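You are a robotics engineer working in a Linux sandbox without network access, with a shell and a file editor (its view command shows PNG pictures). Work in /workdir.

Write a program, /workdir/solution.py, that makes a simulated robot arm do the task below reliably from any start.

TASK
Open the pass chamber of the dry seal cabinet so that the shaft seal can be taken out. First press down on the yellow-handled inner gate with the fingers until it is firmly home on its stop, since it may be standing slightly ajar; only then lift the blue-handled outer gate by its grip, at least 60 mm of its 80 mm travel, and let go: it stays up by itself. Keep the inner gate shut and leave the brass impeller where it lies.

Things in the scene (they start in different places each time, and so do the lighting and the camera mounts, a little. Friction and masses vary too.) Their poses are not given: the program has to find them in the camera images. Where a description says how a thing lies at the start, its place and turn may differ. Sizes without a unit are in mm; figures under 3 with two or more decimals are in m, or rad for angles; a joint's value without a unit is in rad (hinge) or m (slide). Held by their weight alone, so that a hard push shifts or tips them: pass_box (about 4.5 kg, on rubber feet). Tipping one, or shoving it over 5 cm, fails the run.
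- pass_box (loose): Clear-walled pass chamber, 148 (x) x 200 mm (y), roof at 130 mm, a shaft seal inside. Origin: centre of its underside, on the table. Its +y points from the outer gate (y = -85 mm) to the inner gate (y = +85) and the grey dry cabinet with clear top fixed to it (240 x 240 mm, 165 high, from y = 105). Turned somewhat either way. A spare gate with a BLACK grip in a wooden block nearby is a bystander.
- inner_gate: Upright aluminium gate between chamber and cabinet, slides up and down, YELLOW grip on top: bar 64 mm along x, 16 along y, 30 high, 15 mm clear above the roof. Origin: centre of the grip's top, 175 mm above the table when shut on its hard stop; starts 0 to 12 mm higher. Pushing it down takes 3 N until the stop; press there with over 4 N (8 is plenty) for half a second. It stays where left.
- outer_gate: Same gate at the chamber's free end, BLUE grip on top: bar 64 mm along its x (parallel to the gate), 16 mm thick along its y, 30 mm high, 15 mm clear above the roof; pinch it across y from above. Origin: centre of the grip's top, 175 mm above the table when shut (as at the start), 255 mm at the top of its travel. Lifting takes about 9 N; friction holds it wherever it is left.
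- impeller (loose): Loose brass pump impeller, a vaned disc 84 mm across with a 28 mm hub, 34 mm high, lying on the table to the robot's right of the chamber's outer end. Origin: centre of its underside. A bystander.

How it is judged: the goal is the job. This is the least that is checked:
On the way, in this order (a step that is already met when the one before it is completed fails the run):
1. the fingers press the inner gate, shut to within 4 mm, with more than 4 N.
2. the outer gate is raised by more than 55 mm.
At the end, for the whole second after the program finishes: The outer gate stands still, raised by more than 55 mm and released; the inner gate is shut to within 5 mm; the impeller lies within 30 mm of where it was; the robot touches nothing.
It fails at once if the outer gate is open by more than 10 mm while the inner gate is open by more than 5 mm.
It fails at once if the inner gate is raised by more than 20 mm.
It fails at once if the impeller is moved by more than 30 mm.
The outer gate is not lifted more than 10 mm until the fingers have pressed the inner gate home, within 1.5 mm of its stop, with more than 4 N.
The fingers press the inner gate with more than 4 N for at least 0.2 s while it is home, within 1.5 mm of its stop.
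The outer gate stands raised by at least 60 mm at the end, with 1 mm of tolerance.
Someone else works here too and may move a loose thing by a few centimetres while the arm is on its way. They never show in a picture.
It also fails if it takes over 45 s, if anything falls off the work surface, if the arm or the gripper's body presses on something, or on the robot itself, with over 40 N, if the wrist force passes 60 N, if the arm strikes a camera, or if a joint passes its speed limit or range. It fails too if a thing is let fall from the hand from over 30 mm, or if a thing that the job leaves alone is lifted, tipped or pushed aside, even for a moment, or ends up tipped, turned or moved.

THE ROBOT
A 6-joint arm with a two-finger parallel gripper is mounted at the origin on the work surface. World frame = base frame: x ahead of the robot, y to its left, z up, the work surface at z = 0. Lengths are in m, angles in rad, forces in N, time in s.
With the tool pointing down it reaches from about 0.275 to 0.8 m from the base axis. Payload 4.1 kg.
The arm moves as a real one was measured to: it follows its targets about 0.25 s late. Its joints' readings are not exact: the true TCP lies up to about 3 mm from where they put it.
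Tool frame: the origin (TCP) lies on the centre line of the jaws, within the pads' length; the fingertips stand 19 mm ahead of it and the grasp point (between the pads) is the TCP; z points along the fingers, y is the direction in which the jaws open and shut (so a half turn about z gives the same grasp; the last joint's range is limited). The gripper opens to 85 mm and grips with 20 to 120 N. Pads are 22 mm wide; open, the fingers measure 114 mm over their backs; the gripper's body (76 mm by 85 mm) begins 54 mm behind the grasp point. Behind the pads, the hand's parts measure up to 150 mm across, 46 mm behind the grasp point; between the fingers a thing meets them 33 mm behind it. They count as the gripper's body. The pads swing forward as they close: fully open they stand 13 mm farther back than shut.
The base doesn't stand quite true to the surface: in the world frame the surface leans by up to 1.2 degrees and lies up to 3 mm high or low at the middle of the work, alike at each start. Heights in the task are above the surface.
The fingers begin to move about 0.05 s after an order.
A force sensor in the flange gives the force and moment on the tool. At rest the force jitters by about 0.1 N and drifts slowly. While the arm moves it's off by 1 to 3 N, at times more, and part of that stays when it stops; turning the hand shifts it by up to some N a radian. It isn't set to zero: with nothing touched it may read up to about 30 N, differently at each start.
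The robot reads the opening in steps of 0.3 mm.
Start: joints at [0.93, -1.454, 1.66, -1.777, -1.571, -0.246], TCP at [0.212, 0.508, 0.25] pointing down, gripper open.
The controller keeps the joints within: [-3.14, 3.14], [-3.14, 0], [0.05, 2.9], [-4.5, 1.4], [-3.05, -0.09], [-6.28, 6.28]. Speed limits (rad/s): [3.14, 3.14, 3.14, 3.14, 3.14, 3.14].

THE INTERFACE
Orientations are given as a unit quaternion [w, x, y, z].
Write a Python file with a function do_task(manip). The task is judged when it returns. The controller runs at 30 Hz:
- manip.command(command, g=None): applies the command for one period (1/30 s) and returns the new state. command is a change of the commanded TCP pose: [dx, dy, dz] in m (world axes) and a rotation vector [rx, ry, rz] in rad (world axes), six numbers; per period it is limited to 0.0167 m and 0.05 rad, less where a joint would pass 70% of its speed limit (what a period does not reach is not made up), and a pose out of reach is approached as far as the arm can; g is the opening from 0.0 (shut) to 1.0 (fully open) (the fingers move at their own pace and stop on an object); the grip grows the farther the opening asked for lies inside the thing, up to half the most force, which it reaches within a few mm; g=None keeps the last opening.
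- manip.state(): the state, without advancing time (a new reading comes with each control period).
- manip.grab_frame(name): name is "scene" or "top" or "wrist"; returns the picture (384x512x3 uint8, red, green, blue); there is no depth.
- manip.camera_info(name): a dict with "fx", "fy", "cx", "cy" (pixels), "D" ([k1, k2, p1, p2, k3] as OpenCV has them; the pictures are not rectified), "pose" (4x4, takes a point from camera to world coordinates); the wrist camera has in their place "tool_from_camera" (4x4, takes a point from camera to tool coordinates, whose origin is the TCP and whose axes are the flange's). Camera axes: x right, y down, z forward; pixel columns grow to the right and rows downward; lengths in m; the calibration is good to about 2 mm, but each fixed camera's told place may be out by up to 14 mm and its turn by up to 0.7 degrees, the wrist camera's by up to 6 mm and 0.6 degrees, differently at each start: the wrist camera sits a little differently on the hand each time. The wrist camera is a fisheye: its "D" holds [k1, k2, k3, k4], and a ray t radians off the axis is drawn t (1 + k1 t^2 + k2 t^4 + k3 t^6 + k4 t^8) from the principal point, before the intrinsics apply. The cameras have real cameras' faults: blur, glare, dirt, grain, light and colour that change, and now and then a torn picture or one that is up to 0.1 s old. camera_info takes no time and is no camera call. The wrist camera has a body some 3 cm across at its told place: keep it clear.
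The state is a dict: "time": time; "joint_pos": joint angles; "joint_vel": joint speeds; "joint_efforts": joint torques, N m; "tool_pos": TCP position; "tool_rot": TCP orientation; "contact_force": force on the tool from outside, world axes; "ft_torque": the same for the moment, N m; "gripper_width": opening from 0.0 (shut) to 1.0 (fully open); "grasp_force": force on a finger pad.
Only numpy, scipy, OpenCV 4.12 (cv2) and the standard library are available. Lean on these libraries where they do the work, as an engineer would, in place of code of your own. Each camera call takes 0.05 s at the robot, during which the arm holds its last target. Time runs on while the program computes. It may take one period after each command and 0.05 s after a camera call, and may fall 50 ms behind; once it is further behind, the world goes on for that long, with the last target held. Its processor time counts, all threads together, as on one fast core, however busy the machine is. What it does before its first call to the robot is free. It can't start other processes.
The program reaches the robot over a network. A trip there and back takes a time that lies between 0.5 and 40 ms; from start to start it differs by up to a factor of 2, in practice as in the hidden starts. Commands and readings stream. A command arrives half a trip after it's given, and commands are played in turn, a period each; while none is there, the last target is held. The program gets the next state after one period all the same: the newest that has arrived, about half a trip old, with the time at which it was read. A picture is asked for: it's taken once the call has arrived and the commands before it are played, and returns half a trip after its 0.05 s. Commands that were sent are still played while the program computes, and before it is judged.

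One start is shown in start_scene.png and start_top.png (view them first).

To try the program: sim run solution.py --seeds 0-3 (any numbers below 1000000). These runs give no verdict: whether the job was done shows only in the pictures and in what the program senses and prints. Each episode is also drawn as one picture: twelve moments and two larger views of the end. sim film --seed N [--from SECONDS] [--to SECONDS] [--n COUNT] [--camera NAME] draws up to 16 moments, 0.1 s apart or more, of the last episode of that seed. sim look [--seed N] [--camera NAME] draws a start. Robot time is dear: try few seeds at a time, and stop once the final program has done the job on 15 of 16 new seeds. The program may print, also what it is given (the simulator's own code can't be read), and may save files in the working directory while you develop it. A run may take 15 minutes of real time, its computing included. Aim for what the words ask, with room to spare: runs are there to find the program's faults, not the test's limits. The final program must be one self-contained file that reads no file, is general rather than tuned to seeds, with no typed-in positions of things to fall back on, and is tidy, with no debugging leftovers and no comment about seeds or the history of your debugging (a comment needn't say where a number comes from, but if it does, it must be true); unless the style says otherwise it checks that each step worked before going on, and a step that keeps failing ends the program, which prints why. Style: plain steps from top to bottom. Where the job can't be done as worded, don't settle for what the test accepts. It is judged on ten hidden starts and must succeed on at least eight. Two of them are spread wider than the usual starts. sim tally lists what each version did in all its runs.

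View /workdir/start_scene.png

View /workdir/start_top.png

```bash
cd /workdir; ls -la; sim --help; sim run --help; sim look --help; sim film --help; nproc; python3 -c "import cv2,scipy;print(cv2.__version__,scipy.__version__)"
```

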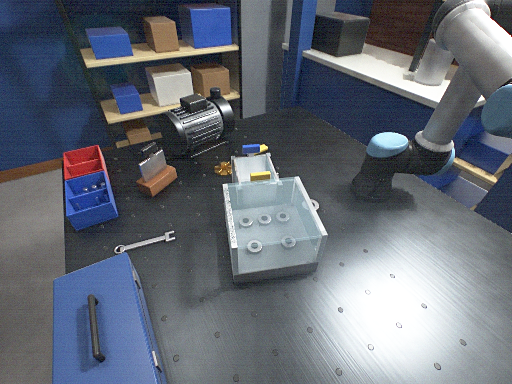

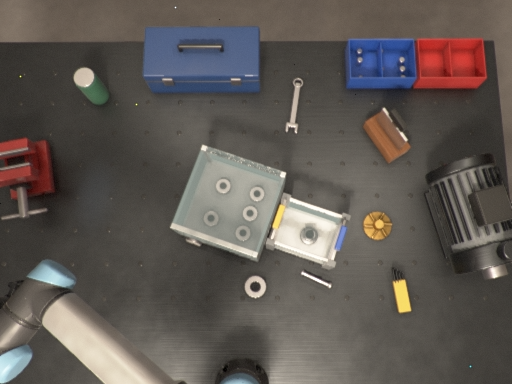

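```text
total 640
drwxr-xr-x  3 agent agent   4096 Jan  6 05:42 .
drwxr-xr-x 23 root  root    4096 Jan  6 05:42 ..
drwxr-xr-x  2 agent agent   4096 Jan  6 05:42 pics
-rw-r--r--  1 agent agent 382653 Jan  1  1970 start_scene.png
-rw-r--r--  1 agent agent 255833 Jan  1  1970 start_top.png
usage: sim [-h] {run,look,film,tally} ...

positional arguments:
  {run,look,film,tally}

options:
  -h, --help            show this help message and exit
usage: sim run [-h] [--seeds SEEDS] [--film] program

positional arguments:
  program

options:
  -h, --help     show this help message and exit
  --seeds SEEDS
  --film
usage: sim look [-h] [--seed SEED] [--camera CAMERA]

options:
  -h, --help       show this help message and exit
  --seed SEED
  --camera CAMERA
usage: sim film [-h] [--seed SEED] [--from START] [--to STOP] [--n N]
                [--camera CAMERA]

options:
  -h, --help       show this help message and exit
  --seed SEED
  --from START
  --to STOP
  --n N
  --camera CAMERA
4
4.12.0 1.16.1
```

```bash
cd /workdir; for s in 0 1 2 3 4 5; do sim look --seed $s --camera top; done; sim look --seed 0 --camera wrist; sim look --seed 0; ls -la pics . ; sim tally
```

```text
picture: /workdir/pics/look_1.png
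picture: /workdir/pics/look_2.png
picture: /workdir/pics/look_3.png
picture: /workdir/pics/look_4.png
picture: /workdir/pics/look_5.png
picture: /workdir/pics/look_6.png
picture: /workdir/pics/look_7.png
picture: /workdir/pics/look_8.png
.:
total 640
drwxr-xr-x  3 agent agent   4096 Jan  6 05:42 .
drwxr-xr-x 23 root  root    4096 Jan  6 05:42 ..
drwxr-xr-x  2 agent agent   4096 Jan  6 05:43 pics
-rw-r--r--  1 agent agent 382653 Jan  1  1970 start_scene.png
-rw-r--r--  1 agent agent 255833 Jan  1  1970 start_top.png

pics:
total 2440
drwxr-xr-x 2 agent agent   4096 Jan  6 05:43 .
drwxr-xr-x 3 agent agent   4096 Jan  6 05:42 ..
-rw-r--r-- 1 agent agent 250870 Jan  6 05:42 look_1.png
-rw-r--r-- 1 agent agent 251435 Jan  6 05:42 look_2.png
-rw-r--r-- 1 agent agent 358078 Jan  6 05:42 look_3.png
-rw-r--r-- 1 agent agent 279539 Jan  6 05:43 look_4.png
-rw-r--r-- 1 agent agent 254453 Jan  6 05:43 look_5.png
-rw-r--r-- 1 agent agent 245660 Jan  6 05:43 look_6.png
-rw-r--r-- 1 agent agent 355889 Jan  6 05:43 look_7.png
-rw-r--r-- 1 agent agent 478804 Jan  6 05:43 look_8.png
no runs yet
```

```bash
cd /workdir; python3 -c "
import cv2,numpy as np
I=[cv2.imread(f'pics/look_{i}.png') for i in range(1,9)]
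print([i.shape for i in I])
I=[cv2.resize(i,(512,384)) for i in I]+[np.zeros((384,512,3),np.uint8)]
cv2.imwrite('m.png',np.vstack([np.hstack(I[k:k+3]) for k in (0,3,6)]))"
```

View /workdir/m.png

```text
[(384, 512, 3), (384, 512, 3), (384, 512, 3), (384, 512, 3), (384, 512, 3), (384, 512, 3), (384, 512, 3), (384, 512, 3)]
```

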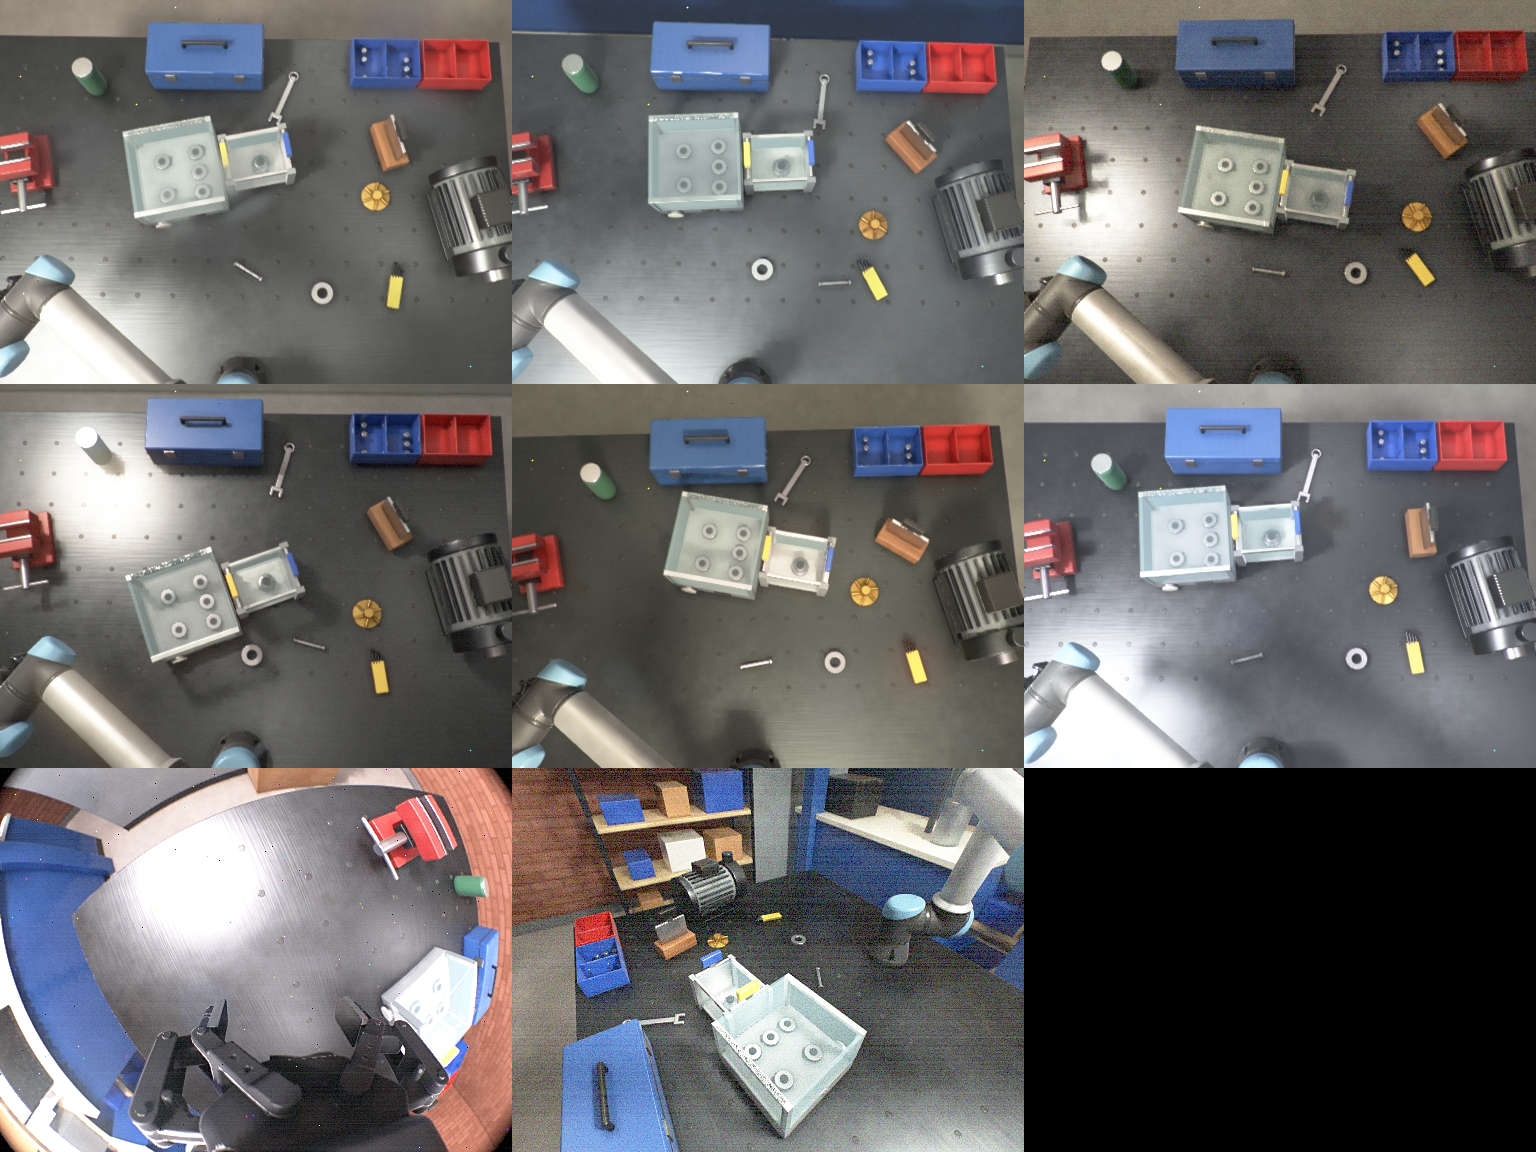

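```bash
cd /workdir; mkdir -p data; cat > probe.py <<'E'
import numpy as np, cv2, pickle
def do_task(m):
    np.set_printoptions(precision=4,suppress=True)
    d={}
    for c in ("scene","top","wrist"):
        d[c]=m.camera_info(c); print(c,d[c])
    print(m.state())
    pickle.dump(d,open('/workdir/data/info0.pkl','wb'))
E
sim run probe.py --seeds 0
```

```text
seed 0: ran (1.3 s)
  peaks (forces smoothed over 0.04 s; joint_speed as a share of its limit): {'wrist_N': 0.03, 'joint_speed': 0.0}
  printed:
    scene {'fx': 263.04, 'fy': 263.04, 'cx': 255.5, 'cy': 191.5, 'D': array([-0.0076,  0.0103,  0.    ,  0.    ,  0.    ]), 'pose': array([[-0.8665,  0.321 , -0.3823,  0.7888],
           [ 0.4991,  0.5711, -0.6517,  0.45  ],
           [ 0.0091, -0.7555, -0.6551,  0.6543],
           [ 0.    ,  0.    ,  0.    ,  1.    ]])}
    top {'fx': 484.05333333333334, 'fy': 484.05333333333334, 'cx': 268.94, 'cy': 202.91333333333333, 'D': array([-0.0024,  0.    ,  0.    ,  0.    ,  0.    ]), 'pose': array([[ 0.0052, -0.9835,  0.1807,  0.2567],
           [-0.9999, -0.0078, -0.0133, -0.0561],
           [ 0.0145, -0.1806, -0.9834,  1.4194],
           [ 0.    ,  0.    ,  0.    ,  1.    ]])}
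    wrist {'fx': 197.62560000000002, 'fy': 197.7024, 'cx': 255.1352, 'cy': 193.04240000000001, 'D': array([-0.0224,  0.0043, -0.0032,  0.0003]), 'tool_from_camera': array([[-0.0019, -0.9588, -0.2842,  0.0714],
           [ 1.    , -0.0018, -0.0006, -0.0189],
           [ 0.0001, -0.2842,  0.9588, -0.1229],
           [ 0.    ,  0.    ,  0.    ,  1.    ]])}
    {'time': 0.0, 'joint_pos': array([ 0.9299, -1.4535,  1.66  , -1.7773, -1.5708, -0.2461]), 'joint_vel': array([ 0.0013, -0.0011, -0.0038, -0.0011, -0.0037,  0.0002]), 'joint_efforts': array([ -0.0621, -27.1601, -22.7634,  -2.5787,  -0.0037,   0.016 ]), 'tool_pos': array([0.2115, 0.5077, 0.2503]), 'tool_rot': array([ 0.    ,  0.8321,  0.5547, -0.    ]), 'contact_force': array([  4.2871,   7.7868, -13.0139]), 'ft_torque': array([ 0.1896, -0.2453, -0.0838]), 'grasp_force': 0.0, 'gripper_width': 1.0004683840749415}
1 run
```

```bash
cd /workdir; cat > probe.py <<'E'
import numpy as np, cv2, pickle, time
from scipy.spatial.transform import Rotation as Rot
def chroma(img):
    r,g,b=cv2.split(cv2.GaussianBlur(img,(0,0),0.8).astype(np.float32))
    top=np.maximum(np.maximum(r,g),b)+40
    return (np.minimum(r,g)-b)/top,(b-np.maximum(r,g))/top
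def coarse(img,info):
    K=np.array([[info['fx'],0,info['cx']],[0,info['fy'],info['cy']],[0,0,1]])
    T=np.linalg.inv(info['pose']); c=0.003
    xs=np.arange(0.2,0.9,c); ys=np.arange(-0.5,0.5,c)
    X,Y=np.meshgrid(xs,ys)
    P=np.stack([X,Y,np.full_like(X,0.17)],-1).reshape(-1,3)@T[:3,:3].T+T[:3,3]
    uv=(P[:,:2]/P[:,2:]*[K[0,0],K[1,1]]+K[:2,2]).reshape(*X.shape,2).astype(np.float32)
    maps=[cv2.remap(m,uv,None,cv2.INTER_LINEAR) for m in chroma(img)]
    k=np.arange(-16,17)*c; kx,ky=np.meshgrid(k,k); best=(-1,)
    for yaw in np.radians(np.arange(-60,61,4)):
        u=kx*np.cos(yaw)+ky*np.sin(yaw); v=-kx*np.sin(yaw)+ky*np.cos(yaw)
        bar=(abs(u)<.03)&(abs(v)<.007); ring=(abs(u)<.035)&(abs(v)>.015)&(abs(v)<.027)
        ker=(bar/bar.sum()-ring/ring.sum()).astype(np.float32)
        d=np.array([-np.sin(yaw),np.cos(yaw)])*.085/c
        s=np.minimum(*[cv2.warpAffine(cv2.filter2D(m,-1,ker),np.float32([[1,0,-sg*d[0]],[0,1,-sg*d[1]]]),m.shape[::-1]) for m,sg in zip(maps,(1,-1))])
        i=np.unravel_index(s.argmax(),s.shape)
        if s[i]>best[0]: best=(s[i],X[i],Y[i],yaw)
    return best
def do_task(m):
    np.set_printoptions(precision=4,suppress=True)
    s=m.state(); P=s['tool_pos'].copy(); R=Rot.from_quat(s['tool_rot'],scalar_first=True)
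    log=[];D={'views':[],'info':{c:m.camera_info(c) for c in('top','scene','wrist')}}
    D['top']=m.grab_frame('top'); D['scene']=m.grab_frame('scene')
    sc,x,y,yaw=coarse(D['top'],D['info']['top']); print(sc,x,y,yaw,m.state()['time'])
    D['coarse']=(x,y,yaw)
    def move(p,yaw,T,g=None):
        nonlocal P,R
        R1=Rot.from_euler('xz',[np.pi,yaw]); d=np.r_[p-P,(R1*R.inv()).as_rotvec()]
        n=int(T*30); f=(1-np.cos(np.linspace(0,np.pi,n+1)))/2
        for a in np.diff(f):
            s=m.command(d*a,g); P=P+d[:3]*a; log.append((P.copy(),s))
        R=R1
        for i in range(18): s=m.command(np.zeros(6),g); log.append((P.copy(),s))
        print(s['time'],s['tool_pos']-P,s['contact_force'],s['gripper_width'])
        D['views'].append((m.grab_frame('wrist'),s))
    ex=np.array([np.cos(yaw),np.sin(yaw),0]);ey=np.array([-np.sin(yaw),np.cos(yaw),0]);c=np.array([x,y,0])
    move(c-0.04*ex+[0,0,.28],yaw,2.6)
    move(c+.085*ey+[0,0,.235],yaw,1)
    move(c+.085*ey+[0,0,.235],yaw,.6,0.0)
    move(c-.085*ey+[0,0,.235],yaw,1.2,1.0)
    D['log']=log
    pickle.dump(D,open('/workdir/data/p_%d.pkl'%(time.time()*10%1e7),'wb'))
E
sim run probe.py --seeds 0-2; ls data; python3 -c "
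import cv2,numpy as np,glob,pickle
rows=[]
for f in sorted(glob.glob('data/p_*')):
    D=pickle.load(open(f,'rb')); rows.append(np.hstack([v[0] for v in D['views']]))
cv2.imwrite('m.png',np.vstack(rows)[...,::-1])"
```

View /workdir/m.png

```text
seed 0: ran (9.77 s, 0.29 s of it while the program computed)
  peaks (forces smoothed over 0.04 s; joint_speed as a share of its limit): {'wrist_N': 0.58, 'joint_speed': 0.27}
  printed:
    0.2920341 0.6320000000000003 -0.03499999999999959 0.13962634015954636 0.4167
    3.6167 [-0.0001  0.0002 -0.    ] [  9.3428   3.2703 -13.4782] 1.0004683840749415
    5.275 [-0.0001 -0.0002  0.0001] [  9.6649   2.2009 -12.9044] 1.0004683840749415
    6.5417 [-0.  0.  0.] [  9.8351   2.5312 -12.9951] 0.0
    8.4 [-0.      0.0002  0.    ] [  9.6587   2.7028 -12.7676] 1.0004683840749415
seed 1: ran (9.73 s, 0.28 s of it while the program computed)
  peaks (forces smoothed over 0.04 s; joint_speed as a share of its limit): {'wrist_N': 0.59, 'joint_speed': 0.28}
  printed:
    0.287574 0.6110000000000004 -0.06199999999999961 0.06981317007977318 0.4
    3.6 [-0.0001  0.0002 -0.    ] [-4.0059 -7.2512 -3.875 ] 1.0004683840749415
    5.2583 [-0.0001 -0.0002  0.0001] [-4.3943 -7.4679 -2.7866] 1.0004683840749415
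    6.5167 [-0. -0. -0.] [-4.7154 -7.884  -2.6309] 0.0
    8.375 [-0.      0.0002 -0.    ] [-4.6703 -7.8662 -2.9454] 1.0004683840749415
seed 2: ran (9.76 s, 0.31 s of it while the program computed)
  peaks (forces smoothed over 0.04 s; joint_speed as a share of its limit): {'wrist_N': 0.58, 'joint_speed': 0.32}
  printed:
    0.30819622 0.5240000000000002 -0.10699999999999965 -0.13962634015954636 0.425
    3.625 [-0.0001  0.0002 -0.    ] [ -1.9984  -4.4415 -10.894 ] 1.0004683840749415
    5.2833 [-0.0001 -0.0001  0.0001] [ -2.7168  -4.3257 -10.7611] 1.0004683840749415
    6.5417 [ 0. -0.  0.] [ -2.6687  -4.1373 -10.7827] 0.0
    8.4 [ 0.      0.0002 -0.    ] [ -2.3453  -3.6765 -11.396 ] 1.0004683840749415
seed 0 drawn, picture: /workdir/pics/film_4_0.png
seed 1 drawn, picture: /workdir/pics/film_4_1.png
seed 2 drawn, picture: /workdir/pics/film_4_2.png
3 run
info0.pkl
p_2143074.pkl
p_2143078.pkl
p_2143084.pkl
```

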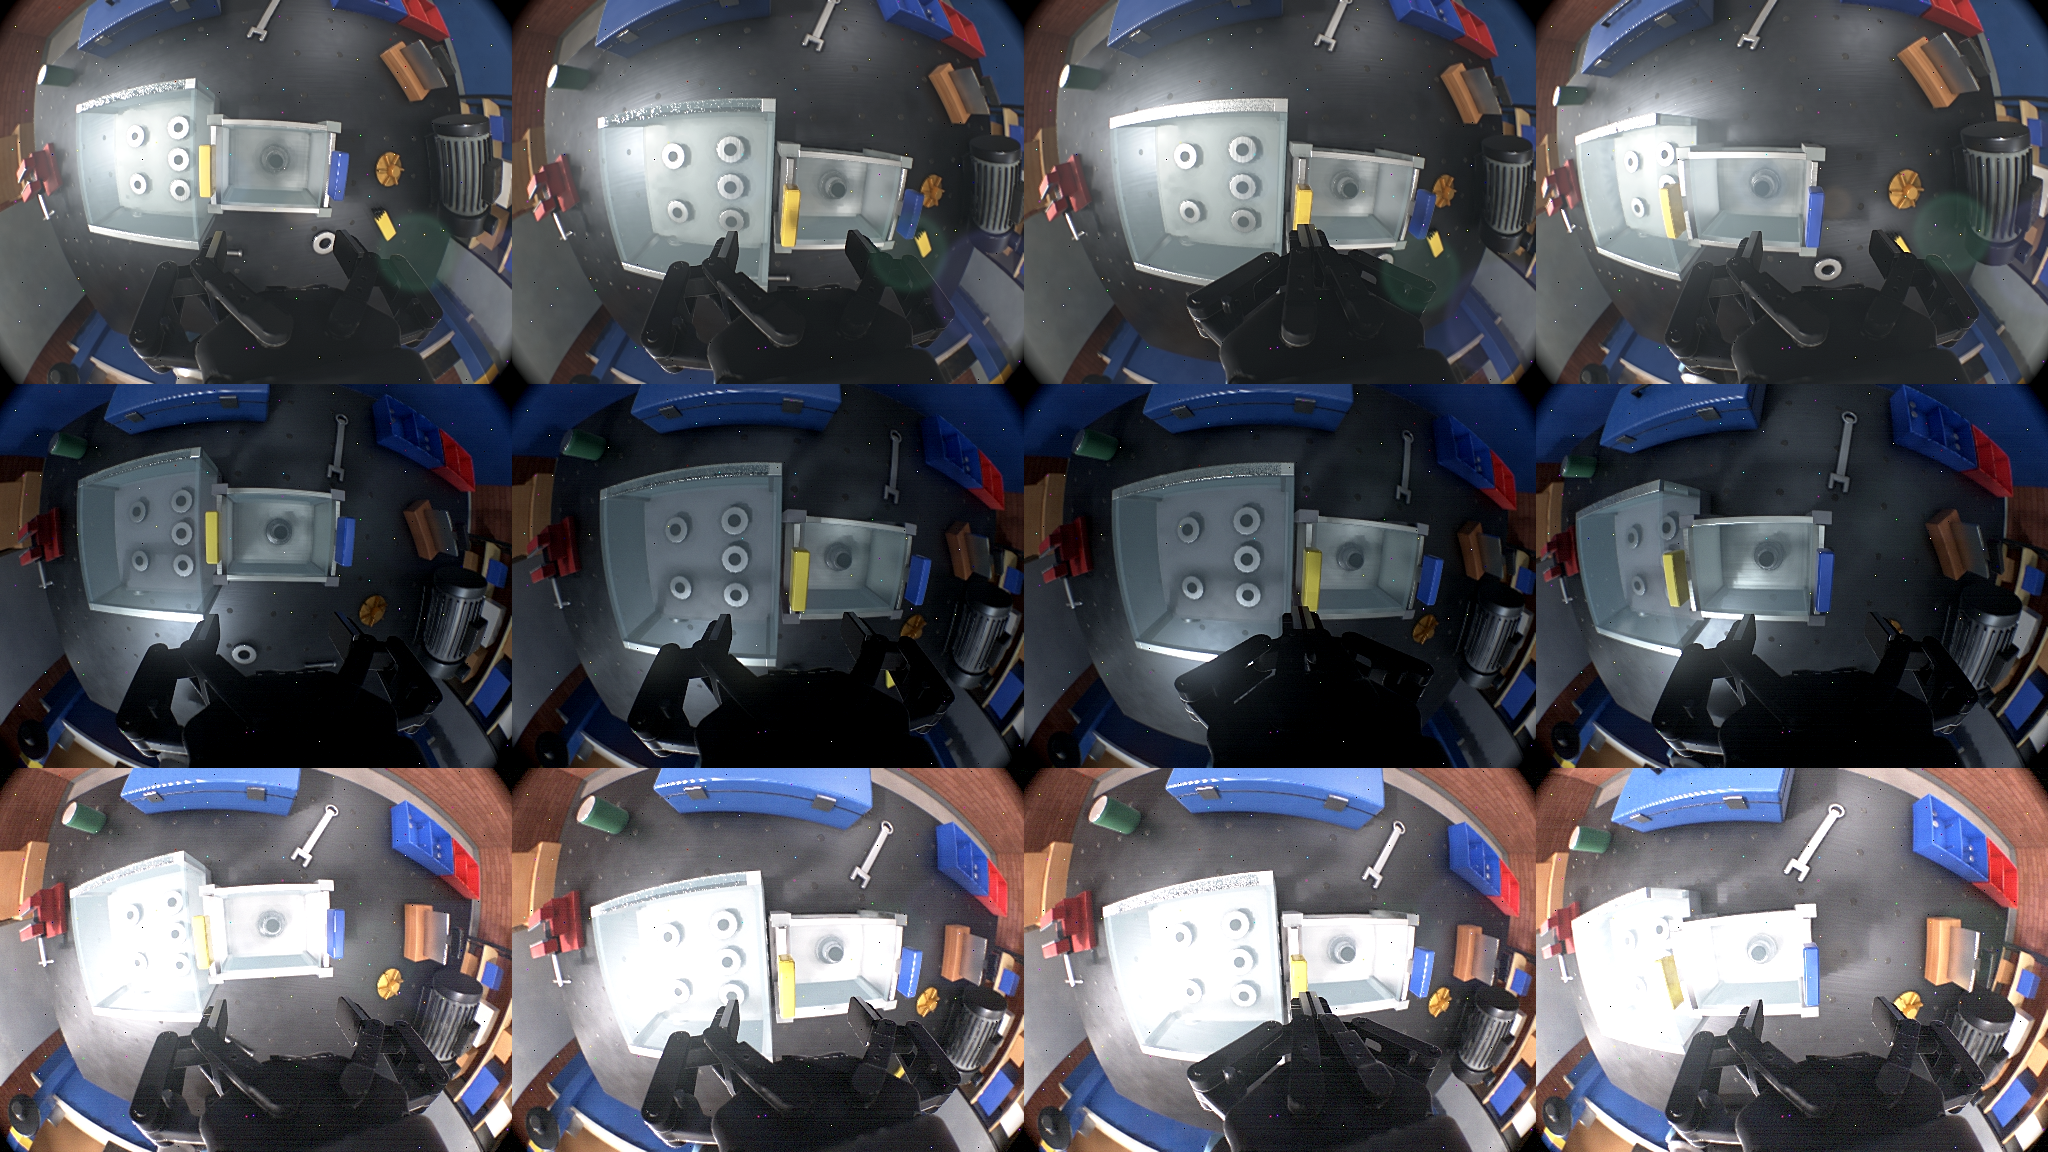

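```bash
cd /workdir; cat > vis.py <<'E'
import itertools

import cv2
import numpy as np
from scipy.ndimage import map_coordinates
from scipy.optimize import least_squares
from scipy.spatial.transform import Rotation

GRIP_SIZE = np.array([0.064, 0.016, 0.030])
GRIP_TOP = 0.175          # height of a shut gate's grip
GATE_Y = 0.085            # the gates stand this far either side of the chamber's centre
INNER, OUTER = 0, 1
UP = np.array([0.0, 0.0, 1.0])


class Box:
    """Pose of the pass chamber, and how far each of its gates is raised."""

    def __init__(self, x, y, z, yaw, inner_lift=0.0, outer_lift=0.0):
        self.values = np.array([x, y, z, yaw, inner_lift, outer_lift])
        self.origin, self.yaw, self.lift = self.values[:3], yaw, self.values[4:]
        self.along = np.array([np.cos(yaw), np.sin(yaw), 0.0])
        self.across = np.cross(UP, self.along)
        self.axes = np.array([self.along, self.across, UP])

    def grip(self, gate):
        """Centre of the top of a gate's grip."""
        side = GATE_Y if gate == INNER else -GATE_Y
        return self.origin + side * self.across + (GRIP_TOP + self.lift[gate]) * UP

    def corners(self, gate):
        unit = np.array(list(itertools.product((-0.5, 0.5), (-0.5, 0.5), (-1.0, 0.0))))
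        return self.grip(gate) + (unit * GRIP_SIZE) @ self.axes


class View:
    """One picture as maps of yellowness and blueness, with the camera that took it."""

    def __init__(self, picture, info, state):
        self.fisheye = "tool_from_camera" in info
        if self.fisheye:
            tool = np.eye(4)
            tool[:3, :3] = Rotation.from_quat(state["tool_rot"], scalar_first=True).as_matrix()
            tool[:3, 3] = state["tool_pos"]
            pose = tool @ info["tool_from_camera"]
        else:
            pose = np.asarray(info["pose"])
        self.axes, self.place = pose[:3, :3], pose[:3, 3]
        self.K = np.array([[info["fx"], 0, info["cx"]], [0, info["fy"], info["cy"]], [0, 0, 1]])
        self.D = np.asarray(info["D"], float)
        smooth = cv2.GaussianBlur(cv2.medianBlur(picture, 3).astype(np.float32), (0, 0), 0.7)
        r, g, b = cv2.split(smooth)
        level = np.maximum(np.maximum(r, g), b) + 40
        self.colour = [(np.minimum(r, g) - b) / level, (b - np.maximum(r, g)) / level]

    def to_camera(self, points):
        return (points - self.place) @ self.axes

    def pixels(self, points):
        rays = self.to_camera(points).reshape(-1, 1, 3)
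        project = cv2.fisheye.projectPoints if self.fisheye else cv2.projectPoints
        uv = project(rays, np.zeros(3), np.zeros(3), self.K, self.D)[0]
        return uv.reshape(*points.shape[:-1], 2)


def search(view, centre, reach, yaws, cell):
    """Match a yellow and a blue bar, a chamber's length apart, in the plane of the grips."""
    xs, ys = (np.arange(c - r, c + r, cell) for c, r in zip(centre, np.add(reach, 0.12)))
    x, y = np.meshgrid(xs, ys)
    uv = view.pixels(np.dstack([x, y, np.full_like(x, GRIP_TOP - 0.007)])).astype(np.float32)
    maps = [cv2.remap(colour, uv, None, cv2.INTER_LINEAR) for colour in view.colour]
    half = round(0.045 / cell)
    kx, ky = np.meshgrid(*[np.arange(-half, half + 1) * cell] * 2)
    in_reach = (abs(x - centre[0]) <= reach[0]) & (abs(y - centre[1]) <= reach[1])
    best_score, best = 0.0, None
    for yaw in yaws:
        c, s = np.cos(yaw), np.sin(yaw)
        along, across = abs(kx * c + ky * s), abs(ky * c - kx * s)
        bar = (along < 0.030) & (across < 0.008)
        flanks = (along < 0.035) & (across > 0.016) & (across < 0.028)
        kernel = bar / bar.sum() - flanks / flanks.sum()
        scores = []
        for colour, side in zip(maps, (GATE_Y, -GATE_Y)):
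            shift = np.array([[1, 0, side * s / cell], [0, 1, -side * c / cell]])
            scores.append(cv2.warpAffine(cv2.filter2D(colour, -1, kernel), shift, colour.shape[::-1]))
        score = np.sqrt(np.clip(scores, 0, None).prod(axis=0)) * in_reach
        peak = np.unravel_index(score.argmax(), score.shape)
        if score[peak] > best_score:
            best_score, best = score[peak], Box(x[peak], y[peak], 0.0, yaw)
    print('  search',round(best_score,3))
    return best if best_score > 0.08 else None


def outline_edges(view, box, gate, reach):
    """Find the grip's colour edge near its expected outline.

    Returns the two corner numbers of the outline's side for each edge point, and its ray.
    """
    corners = box.corners(gate)
    seen = view.to_camera(corners)
    hull = cv2.convexHull((seen[:, :2] / seen[:, 2:]).astype(np.float32), returnPoints=False).ravel()
    steps = np.arange(-reach, reach + 0.25, 0.5)
    sides, found = [], []
    for a, b in zip(hull, np.roll(hull, -1)):
        start, end = view.pixels(corners[[a, b]])
        length = np.linalg.norm(end - start)
        if length < 5:
            continue
        outward = np.array([end[1] - start[1], start[0] - end[0]]) / length
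        share = np.linspace(0.2, 0.8, max(3, int(length / 3)))[:, None]
        points = view.pixels(corners[a] + share * (corners[b] - corners[a]))
        probes = points[:, None] + steps[:, None] * outward
        profile = map_coordinates(view.colour[gate], [probes[..., 1], probes[..., 0]], order=1)
        fall = profile[:, :-4] - profile[:, 4:]
        for probe, row in zip(probes[:, 2:-2], fall):
            if row.max() > 0.04:
                sides.append((a, b))
                found.append(np.average(probe, axis=0, weights=np.clip(row - 0.7 * row.max(), 0, None)))
    if not found:
        return np.zeros((0, 2), int), np.zeros((0, 3))
    flat = cv2.fisheye.undistortPoints(np.array(found)[:, None], view.K, view.D)[:, 0]
    rays = np.c_[flat, np.ones(len(flat))]
    return np.array(sides), rays / np.linalg.norm(rays, axis=1, keepdims=True)


def fit(view, guess, spread):
    """Fit both grips' outlines to a wrist picture; spread is the trust in each guessed value."""
    def misfit(values, edges):
        box, pixels = Box(*values), []
        for gate, (sides, rays) in enumerate(edges):
            corners = view.to_camera(box.corners(gate))
            normals = np.cross(corners[sides[:, 0]], corners[sides[:, 1]])
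            pixels.append(view.K[0, 0] * np.sum(normals * rays, axis=1) / np.linalg.norm(normals, axis=1))
        return np.concatenate(pixels + [(values - guess.values) / spread])

    box = guess
    for reach in (8, 5, 3.5):
        edges = [outline_edges(view, box, gate, reach) for gate in (INNER, OUTER)]
        if min(len(sides) for sides, _ in edges) < 12:
            return None
        result = least_squares(misfit, box.values, args=(edges,), loss="soft_l1", x_scale=0.001, ftol=1e-3, max_nfev=15)
        box = Box(*result.x)
    print('  fit',[len(s) for s,_ in edges],np.mean(abs(result.fun[:-6]) < 1.5).round(2),np.median(abs(result.fun)).round(2))
    return box if np.mean(abs(result.fun[:-6]) < 1.5) > 0.7 else None
E
cat > t.py <<'E'
from vis import *
import glob,pickle,time
np.set_printoptions(precision=1,suppress=True,linewidth=150)
rows=[]
for f in sorted(glob.glob('data/p_*')):
    D=pickle.load(open(f,'rb')); t=time.process_time()
    b0=search(View(D['top'],D['info']['top'],None),(0.55,0),(0.25,0.3),np.radians(np.arange(-60,61,5)),0.004); print(b0.values*1e3,time.process_time()-t)
    row=[]
    for k in (0,1,3):
        im,s=D['views'][k]; t=time.process_time();v=View(im,D['info']['wrist'],s)
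        b=search(v,b0.origin[:2],(.08,.08),b0.yaw+np.radians(np.arange(-21,22,3)),0.003); t1=time.process_time()
        b2=fit(v,b,np.array([.02,.02,.004,.1,.006,.001])); print(b.values*1e3,b2.values*1e3,b2.grip(0)*1e3,b2.grip(1)*1e3,round(t1-t,3),round(time.process_time()-t1,3))
        big=cv2.resize(im,None,fx=4,fy=4,interpolation=cv2.INTER_CUBIC)
        for g in (0,1):
            p=(v.pixels(b2.corners(g))+.5)*4
            for q in p: cv2.circle(big,tuple(q.astype(int)),2,(255,0,0),-1)
            c=p.mean(0).astype(int); row.append(big[c[1]-170:c[1]+170,c[0]-110:c[0]+110])
    rows.append(np.hstack(row))
cv2.imwrite('m.png',np.vstack(rows)[...,::-1])
L=D['log']
for P,s in L[96:145:2]: print(round(s['time'],3),P*1e3,s['tool_pos']*1e3,s['contact_force'])
print([round(s['gripper_width']*85,1) for P,s in L[142:182]])
E
python3 t.py
```

View /workdir/m.png

```text
  search 0.294
[ 528.  -108.     0.  -174.5    0.     0. ] 0.1127264360000001
  search 0.317
  fit [45, 43] 0.99 0.37
[ 511.  -110.     0.  -174.5    0.     0. ] [ 511.1 -110.9   -0.8 -174.5    2.1   -0.1] [525.9 -27.2 176.3] [ 496.4 -194.6  174.1] 0.042 0.023
  search 0.339
  fit [49, 43] 0.96 0.43
[ 508.  -110.     0.  -174.5    0.     0. ] [ 506.4 -110.5   -2.4 -153.1   -4.4   -0. ] [519.4 -26.5 168.2] [ 493.4 -194.5  172.5] 0.04 0.024
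  search 0.248
  fit [45, 47] 0.83 0.85
[ 511.  -110.     0.  -174.5    0.     0. ] [ 508.6 -112.2  -13.9 -221.7   18.    -0.4] [527.3 -29.3 179.1] [ 489.9 -195.1  160.7] 0.04 0.022
  search 0.328
[616. -60.   0.   0.   0.   0.] 0.1053072209999999
  search 0.402
  fit [43, 43] 0.79 0.71
[623. -74.   0.   0.   0.   0.] [622.8 -73.6   1.8  55.   -6.2   0.2] [618.1  11.3 170.5] [ 627.4 -158.5  177. ] 0.043 0.023
  search 0.336
  fit [50, 43] 1.0 0.28
[620. -74.   0.   0.   0.   0.] [619.9 -76.9  -3.3  70.   -5.8  -0. ] [613.9   7.9 165.9] [ 625.8 -161.6  171.7] 0.041 0.025
  search 0.344
  fit [48, 50] 0.59 0.99
Traceback (most recent call last):
  File "/workdir/t.py", line 12, in <module>
    b2=fit(v,b,np.array([.02,.02,.004,.1,.006,.001])); print(b.values*1e3,b2.values*1e3,b2.grip(0)*1e3,b2.grip(1)*1e3,round(t1-t,3),round(time.process_time()-t1,3))
                                                                          ^^^^^^^^^
AttributeError: 'NoneType' object has no attribute 'values'
```

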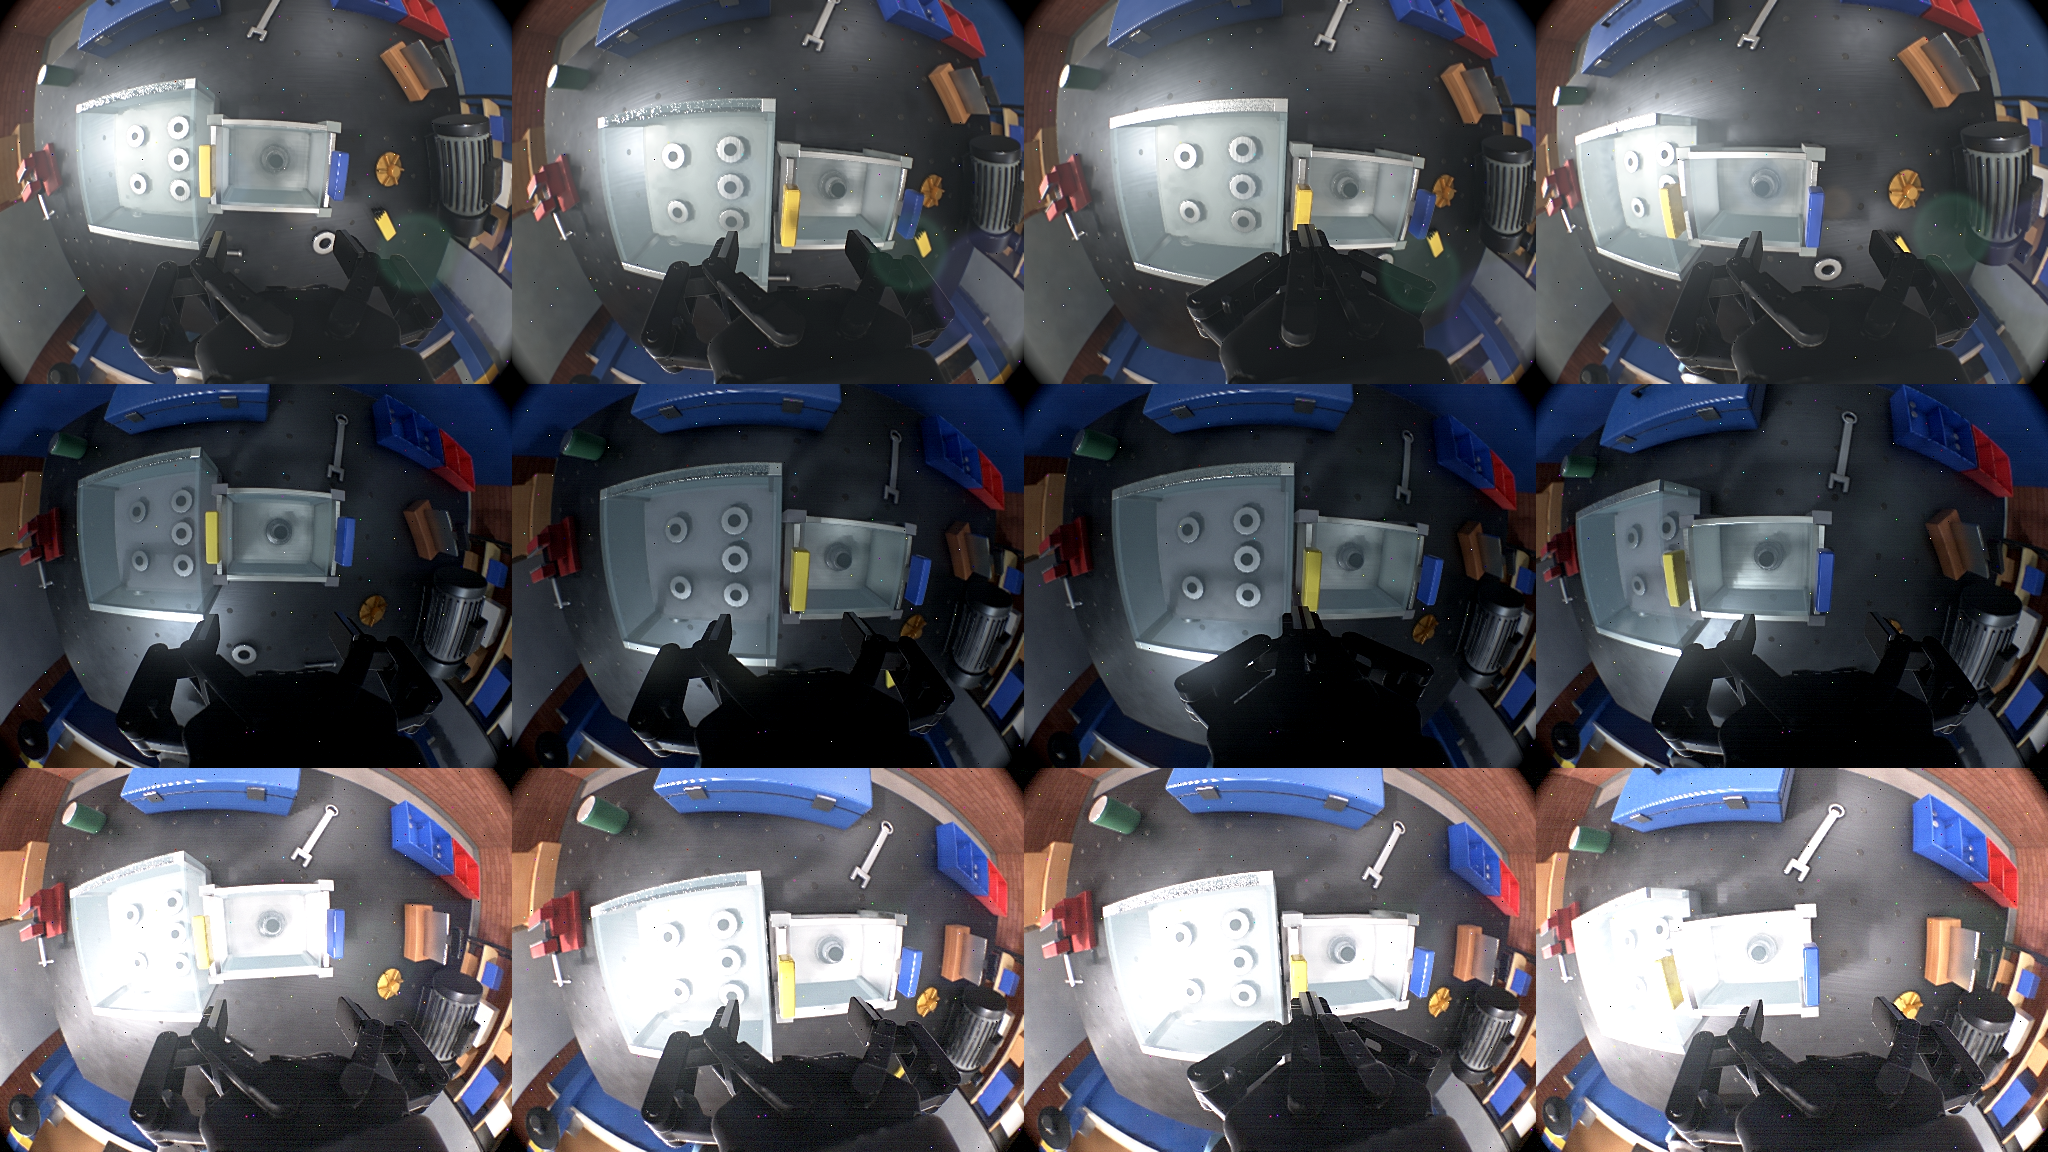

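```bash
cd /workdir; sed -i 's/x_scale=0.001, ftol=1e-3, max_nfev=15/x_scale="jac", ftol=1e-4, max_nfev=40/; s/return box if np.mean.*/return box/' vis.py; python3 t.py
```

View /workdir/m.png

```text
  search 0.294
[ 528.  -108.     0.  -174.5    0.     0. ] 0.10992245499999997
  search 0.317
  fit [45, 43] 0.99 0.37
[ 511.  -110.     0.  -174.5    0.     0. ] [ 511.1 -110.9   -0.8 -174.5    2.1   -0.1] [525.9 -27.2 176.3] [ 496.4 -194.6  174.1] 0.041 0.023
  search 0.339
  fit [49, 43] 0.96 0.43
[ 508.  -110.     0.  -174.5    0.     0. ] [ 506.4 -110.5   -2.4 -153.1   -4.4   -0. ] [519.4 -26.5 168.2] [ 493.4 -194.5  172.5] 0.041 0.023
  search 0.248
  fit [45, 47] 0.83 0.85
[ 511.  -110.     0.  -174.5    0.     0. ] [ 508.6 -112.2  -13.9 -221.7   18.    -0.4] [527.3 -29.3 179.1] [ 489.9 -195.1  160.7] 0.041 0.025
  search 0.328
[616. -60.   0.   0.   0.   0.] 0.11359741599999995
  search 0.402
  fit [43, 43] 0.79 0.71
[623. -74.   0.   0.   0.   0.] [622.8 -73.6   1.8  55.   -6.3   0.2] [618.1  11.3 170.5] [ 627.4 -158.5  177. ] 0.043 0.023
  search 0.336
  fit [50, 43] 1.0 0.28
[620. -74.   0.   0.   0.   0.] [619.9 -76.9  -3.3  70.   -5.8  -0. ] [613.9   7.9 165.9] [ 625.8 -161.6  171.7] 0.041 0.028
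  search 0.344
  fit [48, 50] 0.59 0.99
[623. -77.   0.   0.   0.   0.] [621.3 -78.7 -12.1  21.3  16.7  -0.4] [619.5   6.3 179.6] [ 623.1 -163.6  162.5] 0.041 0.027
  search 0.292
[636.  -36.    0.  174.5   0.    0. ] 0.10139796700000003
  search 0.196
  fit [37, 43] 0.75 0.81
[625.  -38.    0.  226.9   0.    0. ] [625.2 -34.8   3.2 202.5   4.4   0.1] [608.1  48.5 182.6] [ 642.3 -118.1  178.3] 0.041 0.023
  search 0.224
  fit [49, 43] 0.97 0.29
[619.  -38.    0.  174.5   0.    0. ] [622.  -38.1  -3.2 215.2   0.5  -0.2] [603.8  44.9 172.3] [ 640.1 -121.1  171.6] 0.038 0.027
  search 0.198
  fit [25, 48] 0.86 0.31
[625.  -41.    0.  174.5   0.    0. ] [621.5 -40.5 -13.5 168.4   6.5  -0.4] [607.2  43.3 168.1] [ 635.7 -124.3  161.2] 0.041 0.03
3.708 [592.5 -40.3 279.9] [592.3 -40.5 280. ] [  9.5   3.2 -13.6]
3.775 [593.1 -38.4 278.9] [592.4 -40.5 280. ] [  9.5   3.2 -13.5]
3.842 [594.3 -34.6 277. ] [592.4 -40.3 279.9] [  9.5   2.8 -13.3]
3.908 [596.  -29.  274.2] [592.7 -39.5 279.5] [ 10.1   2.9 -13.5]
3.975 [598.1 -22.1 270.7] [593.3 -37.7 278.6] [  9.8   2.3 -13.1]
4.042 [600.6 -13.9 266.7] [594.3 -34.5 277. ] [  9.8   2.5 -12.6]
4.108 [603.4  -5.  262.2] [595.8 -30.1 274.8] [ 10.5   2.  -12.5]
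4.175 [606.3   4.3 257.5] [597.6 -24.3 271.9] [  9.9   1.5 -12.9]
4.242 [609.2  13.6 252.8] [599.8 -17.4 268.4] [ 10.2   1.6 -12.2]
4.308 [611.9  22.6 248.3] [602.3  -9.7 264.4] [ 10.    2.5 -13.9]
4.375 [614.4  30.7 244.3] [604.9  -1.3 260.3] [  9.3   3.7 -12.8]
4.442 [616.6  37.6 240.8] [607.6   7.2 256. ] [ 10.2   2.  -13.2]
4.508 [618.3  43.2 238. ] [610.2  15.6 251.8] [ 10.3   2.7 -13.6]
4.575 [619.5  47.  236.1] [612.6  23.5 247.8] [ 10.1   3.2 -14. ]
4.642 [620.1  48.9 235.1] [614.7  30.6 244.2] [ 10.9   2.7 -13.7]
4.708 [620.2  49.2 235. ] [616.5  36.6 241.3] [ 10.1   2.4 -12.6]
4.775 [620.2  49.2 235. ] [617.8  41.1 239. ] [  9.7   2.2 -13.1]
4.842 [620.2  49.2 235. ] [618.7  44.2 237.5] [ 10.1   2.9 -13.1]
4.908 [620.2  49.2 235. ] [619.3  46.2 236.5] [ 10.5   2.8 -13.4]
4.975 [620.2  49.2 235. ] [619.6  47.4 235.9] [  9.8   2.6 -13.8]
5.042 [620.2  49.2 235. ] [619.8  48.1 235.5] [  9.9   2.3 -13.2]
5.108 [620.2  49.2 235. ] [620.   48.6 235.3] [  9.6   2.5 -13.1]
5.175 [620.2  49.2 235. ] [620.1  48.8 235.2] [  9.5   2.1 -13. ]
5.242 [620.2  49.2 235. ] [620.1  49.  235.1] [  9.7   2.3 -12.9]
5.375 [620.2  49.2 235. ] [620.1  49.1 235. ] [  9.8   2.7 -13. ]
[85.0, 85.0, 85.0, 84.4, 80.6, 76.1, 71.7, 67.2, 62.4, 57.6, 52.6, 47.5, 42.4, 37.3, 32.2, 26.8, 21.3, 16.2, 10.8, 5.7, 1.3, 0.0, 0.0, 0.0, 0.0, 0.0, 0.0, 0.0, 0.0, 0.0, 0.0, 0.0, 0.0, 0.0, 0.0, 0.0, 0.0, 0.0, 0.0, 0.6]
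```

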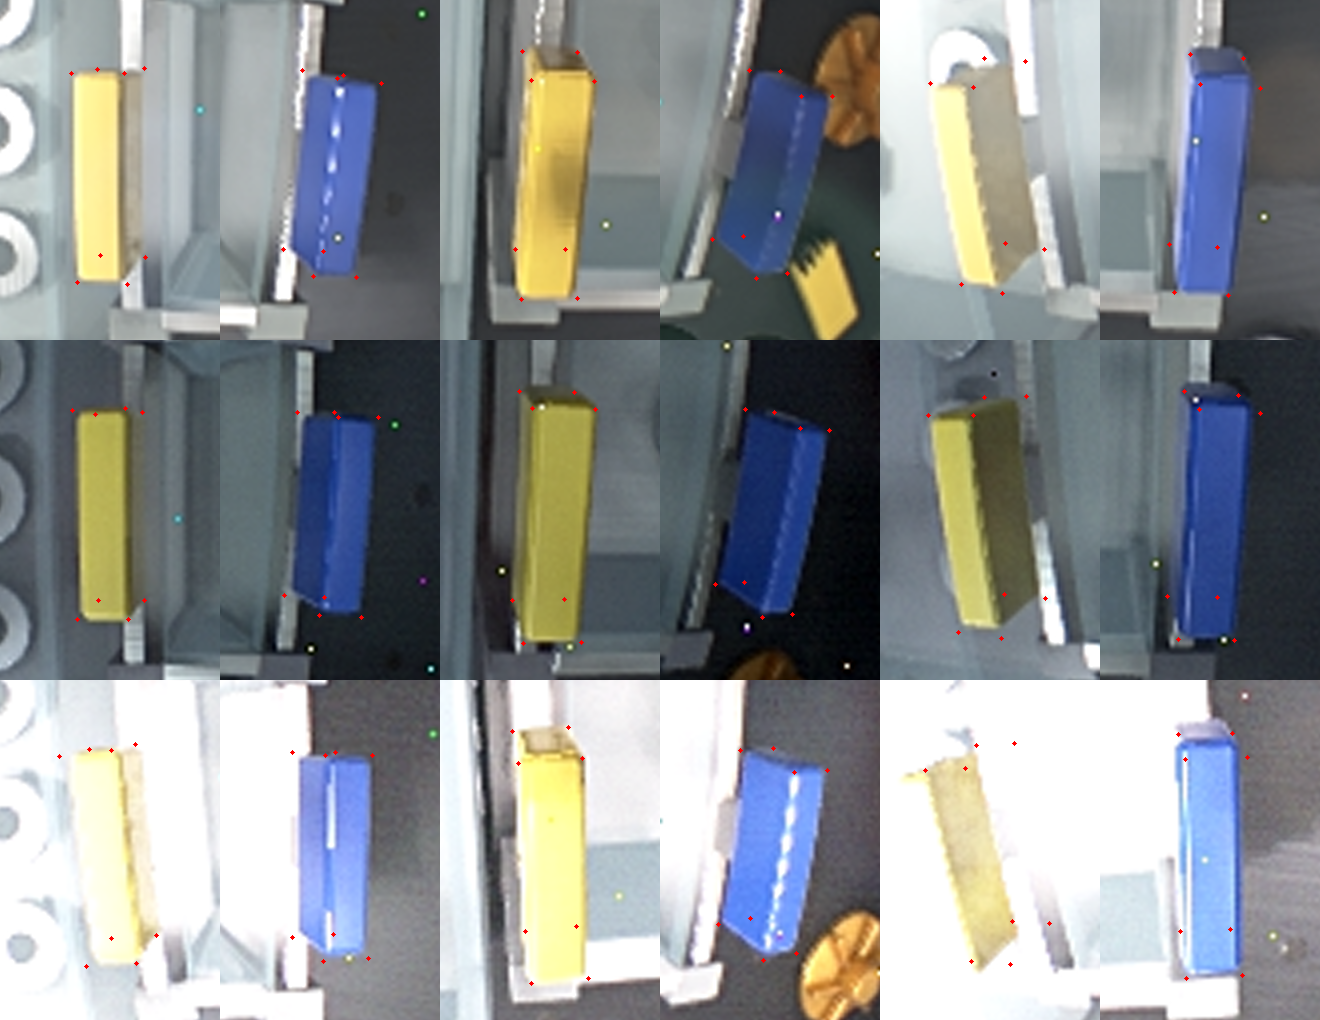

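```bash
cd /workdir; python3 - <<'E'
s=open('vis.py').read()
old=s[s.index("    seen = view.to_camera(corners)\n"):s.index("    steps = np.arange(-reach")]
new='''    middle = view.pixels(corners).mean(axis=0)
'''
s=s.replace(old,new)
s=s.replace('''    for a, b in zip(hull, np.roll(hull, -1)):
        start, end = view.pixels(corners[[a, b]])
        length = np.linalg.norm(end - start)
        if length < 5:
            continue
        outward = np.array([end[1] - start[1], start[0] - end[0]]) / length
''','''    for (a, b), face in zip(((1, 3), (3, 7), (7, 5), (5, 1)), (-box.along, box.across, box.along, -box.across)):
        sight = view.place - (corners[a] + corners[b]) / 2
        facing = face @ sight / np.linalg.norm(sight)
        if facing > 0.4:
            a, b = a - 1, b - 1
        elif facing > LIM:
            continue
        start, end = view.pixels(corners[[a, b]])
        length = np.linalg.norm(end - start)
        outward = np.array([end[1] - start[1], start[0] - end[0]]) / length
        outward *= np.sign(outward @ (view.pixels(corners[a] + 0.001 * face) - start))
''').replace("    middle = view.pixels(corners).mean(axis=0)\n","").replace("INNER, OUTER = 0, 1","INNER, OUTER = 0, 1\nLIM=0.3")
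open('vis.py','w').write(s)
E
sed -i '/^L=D/,$d' t.py; python3 t.py
```

View /workdir/m.png

```text
  search 0.294
[ 528.  -108.     0.  -174.5    0.     0. ] 0.10931451400000003
  search 0.317
  fit [42, 37] 1.0 0.62
[ 511.  -110.     0.  -174.5    0.     0. ] [ 511.8 -110.6    0.1 -175.3    1.9   -0. ] [526.7 -26.9 177. ] [ 497.  -194.3  175.1] 0.043 0.021
  search 0.339
  fit [48, 35] 0.94 0.68
[ 508.  -110.     0.  -174.5    0.     0. ] [ 511.6 -108.4    0.5 -176.9    4.3   -0.1] [526.6 -24.7 179.9] [ 496.7 -192.1  175.5] 0.042 0.024
  search 0.248
  fit [37, 45] 0.99 0.58
[ 511.  -110.     0.  -174.5    0.     0. ] [ 512.4 -110.    -2.6 -178.1    3.4   -0.2] [527.5 -26.4 175.8] [ 497.4 -193.7  172.2] 0.039 0.023
  search 0.328
[616. -60.   0.   0.   0.   0.] 0.1018174890000001
  search 0.402
  fit [43, 37] 1.0 0.33
[623. -74.   0.   0.   0.   0.] [622.8 -76.3  -2.6  51.2   3.8  -0.2] [618.4   8.6 176.2] [ 627.1 -161.2  172.1] 0.041 0.021
  search 0.336
  fit [52, 37] 1.0 0.7
[620. -74.   0.   0.   0.   0.] [623.8 -72.4   0.8  47.    4.6  -0.1] [619.8  12.6 180.3] [ 627.8 -157.3  175.7] 0.041 0.027
  search 0.344
  fit [39, 50] 0.98 0.43
[623. -77.   0.   0.   0.   0.] [624.2 -74.7  -0.   56.1  -0.2   0. ] [619.5  10.1 174.8] [ 629.  -159.6  175. ] 0.041 0.029
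  search 0.292
[636.  -36.    0.  174.5   0.    0. ] 0.09904849599999999
  search 0.196
  fit [36, 22] 0.97 0.35
[625.  -38.    0.  226.9   0.    0. ] [625.7 -38.   -4.4 194.5  13.3  -0.4] [609.3  45.4 183.9] [ 642.1 -121.4  170.3] 0.045 0.026
  search 0.224
  fit [48, 35] 1.0 0.36
[619.  -38.    0.  174.5   0.    0. ] [625.7 -35.9  -1.5 196.5   8.3  -0.2] [609.1  47.5 181.9] [ 642.3 -119.2  173.3] 0.041 0.025
  search 0.198
  fit [22, 47] 0.94 0.31
[625.  -41.    0.  174.5   0.    0. ] [626.  -37.9  -1.4 209.3  -7.4   0. ] [608.3  45.2 166.1] [ 643.6 -121.1  173.6] 0.039 0.024
```

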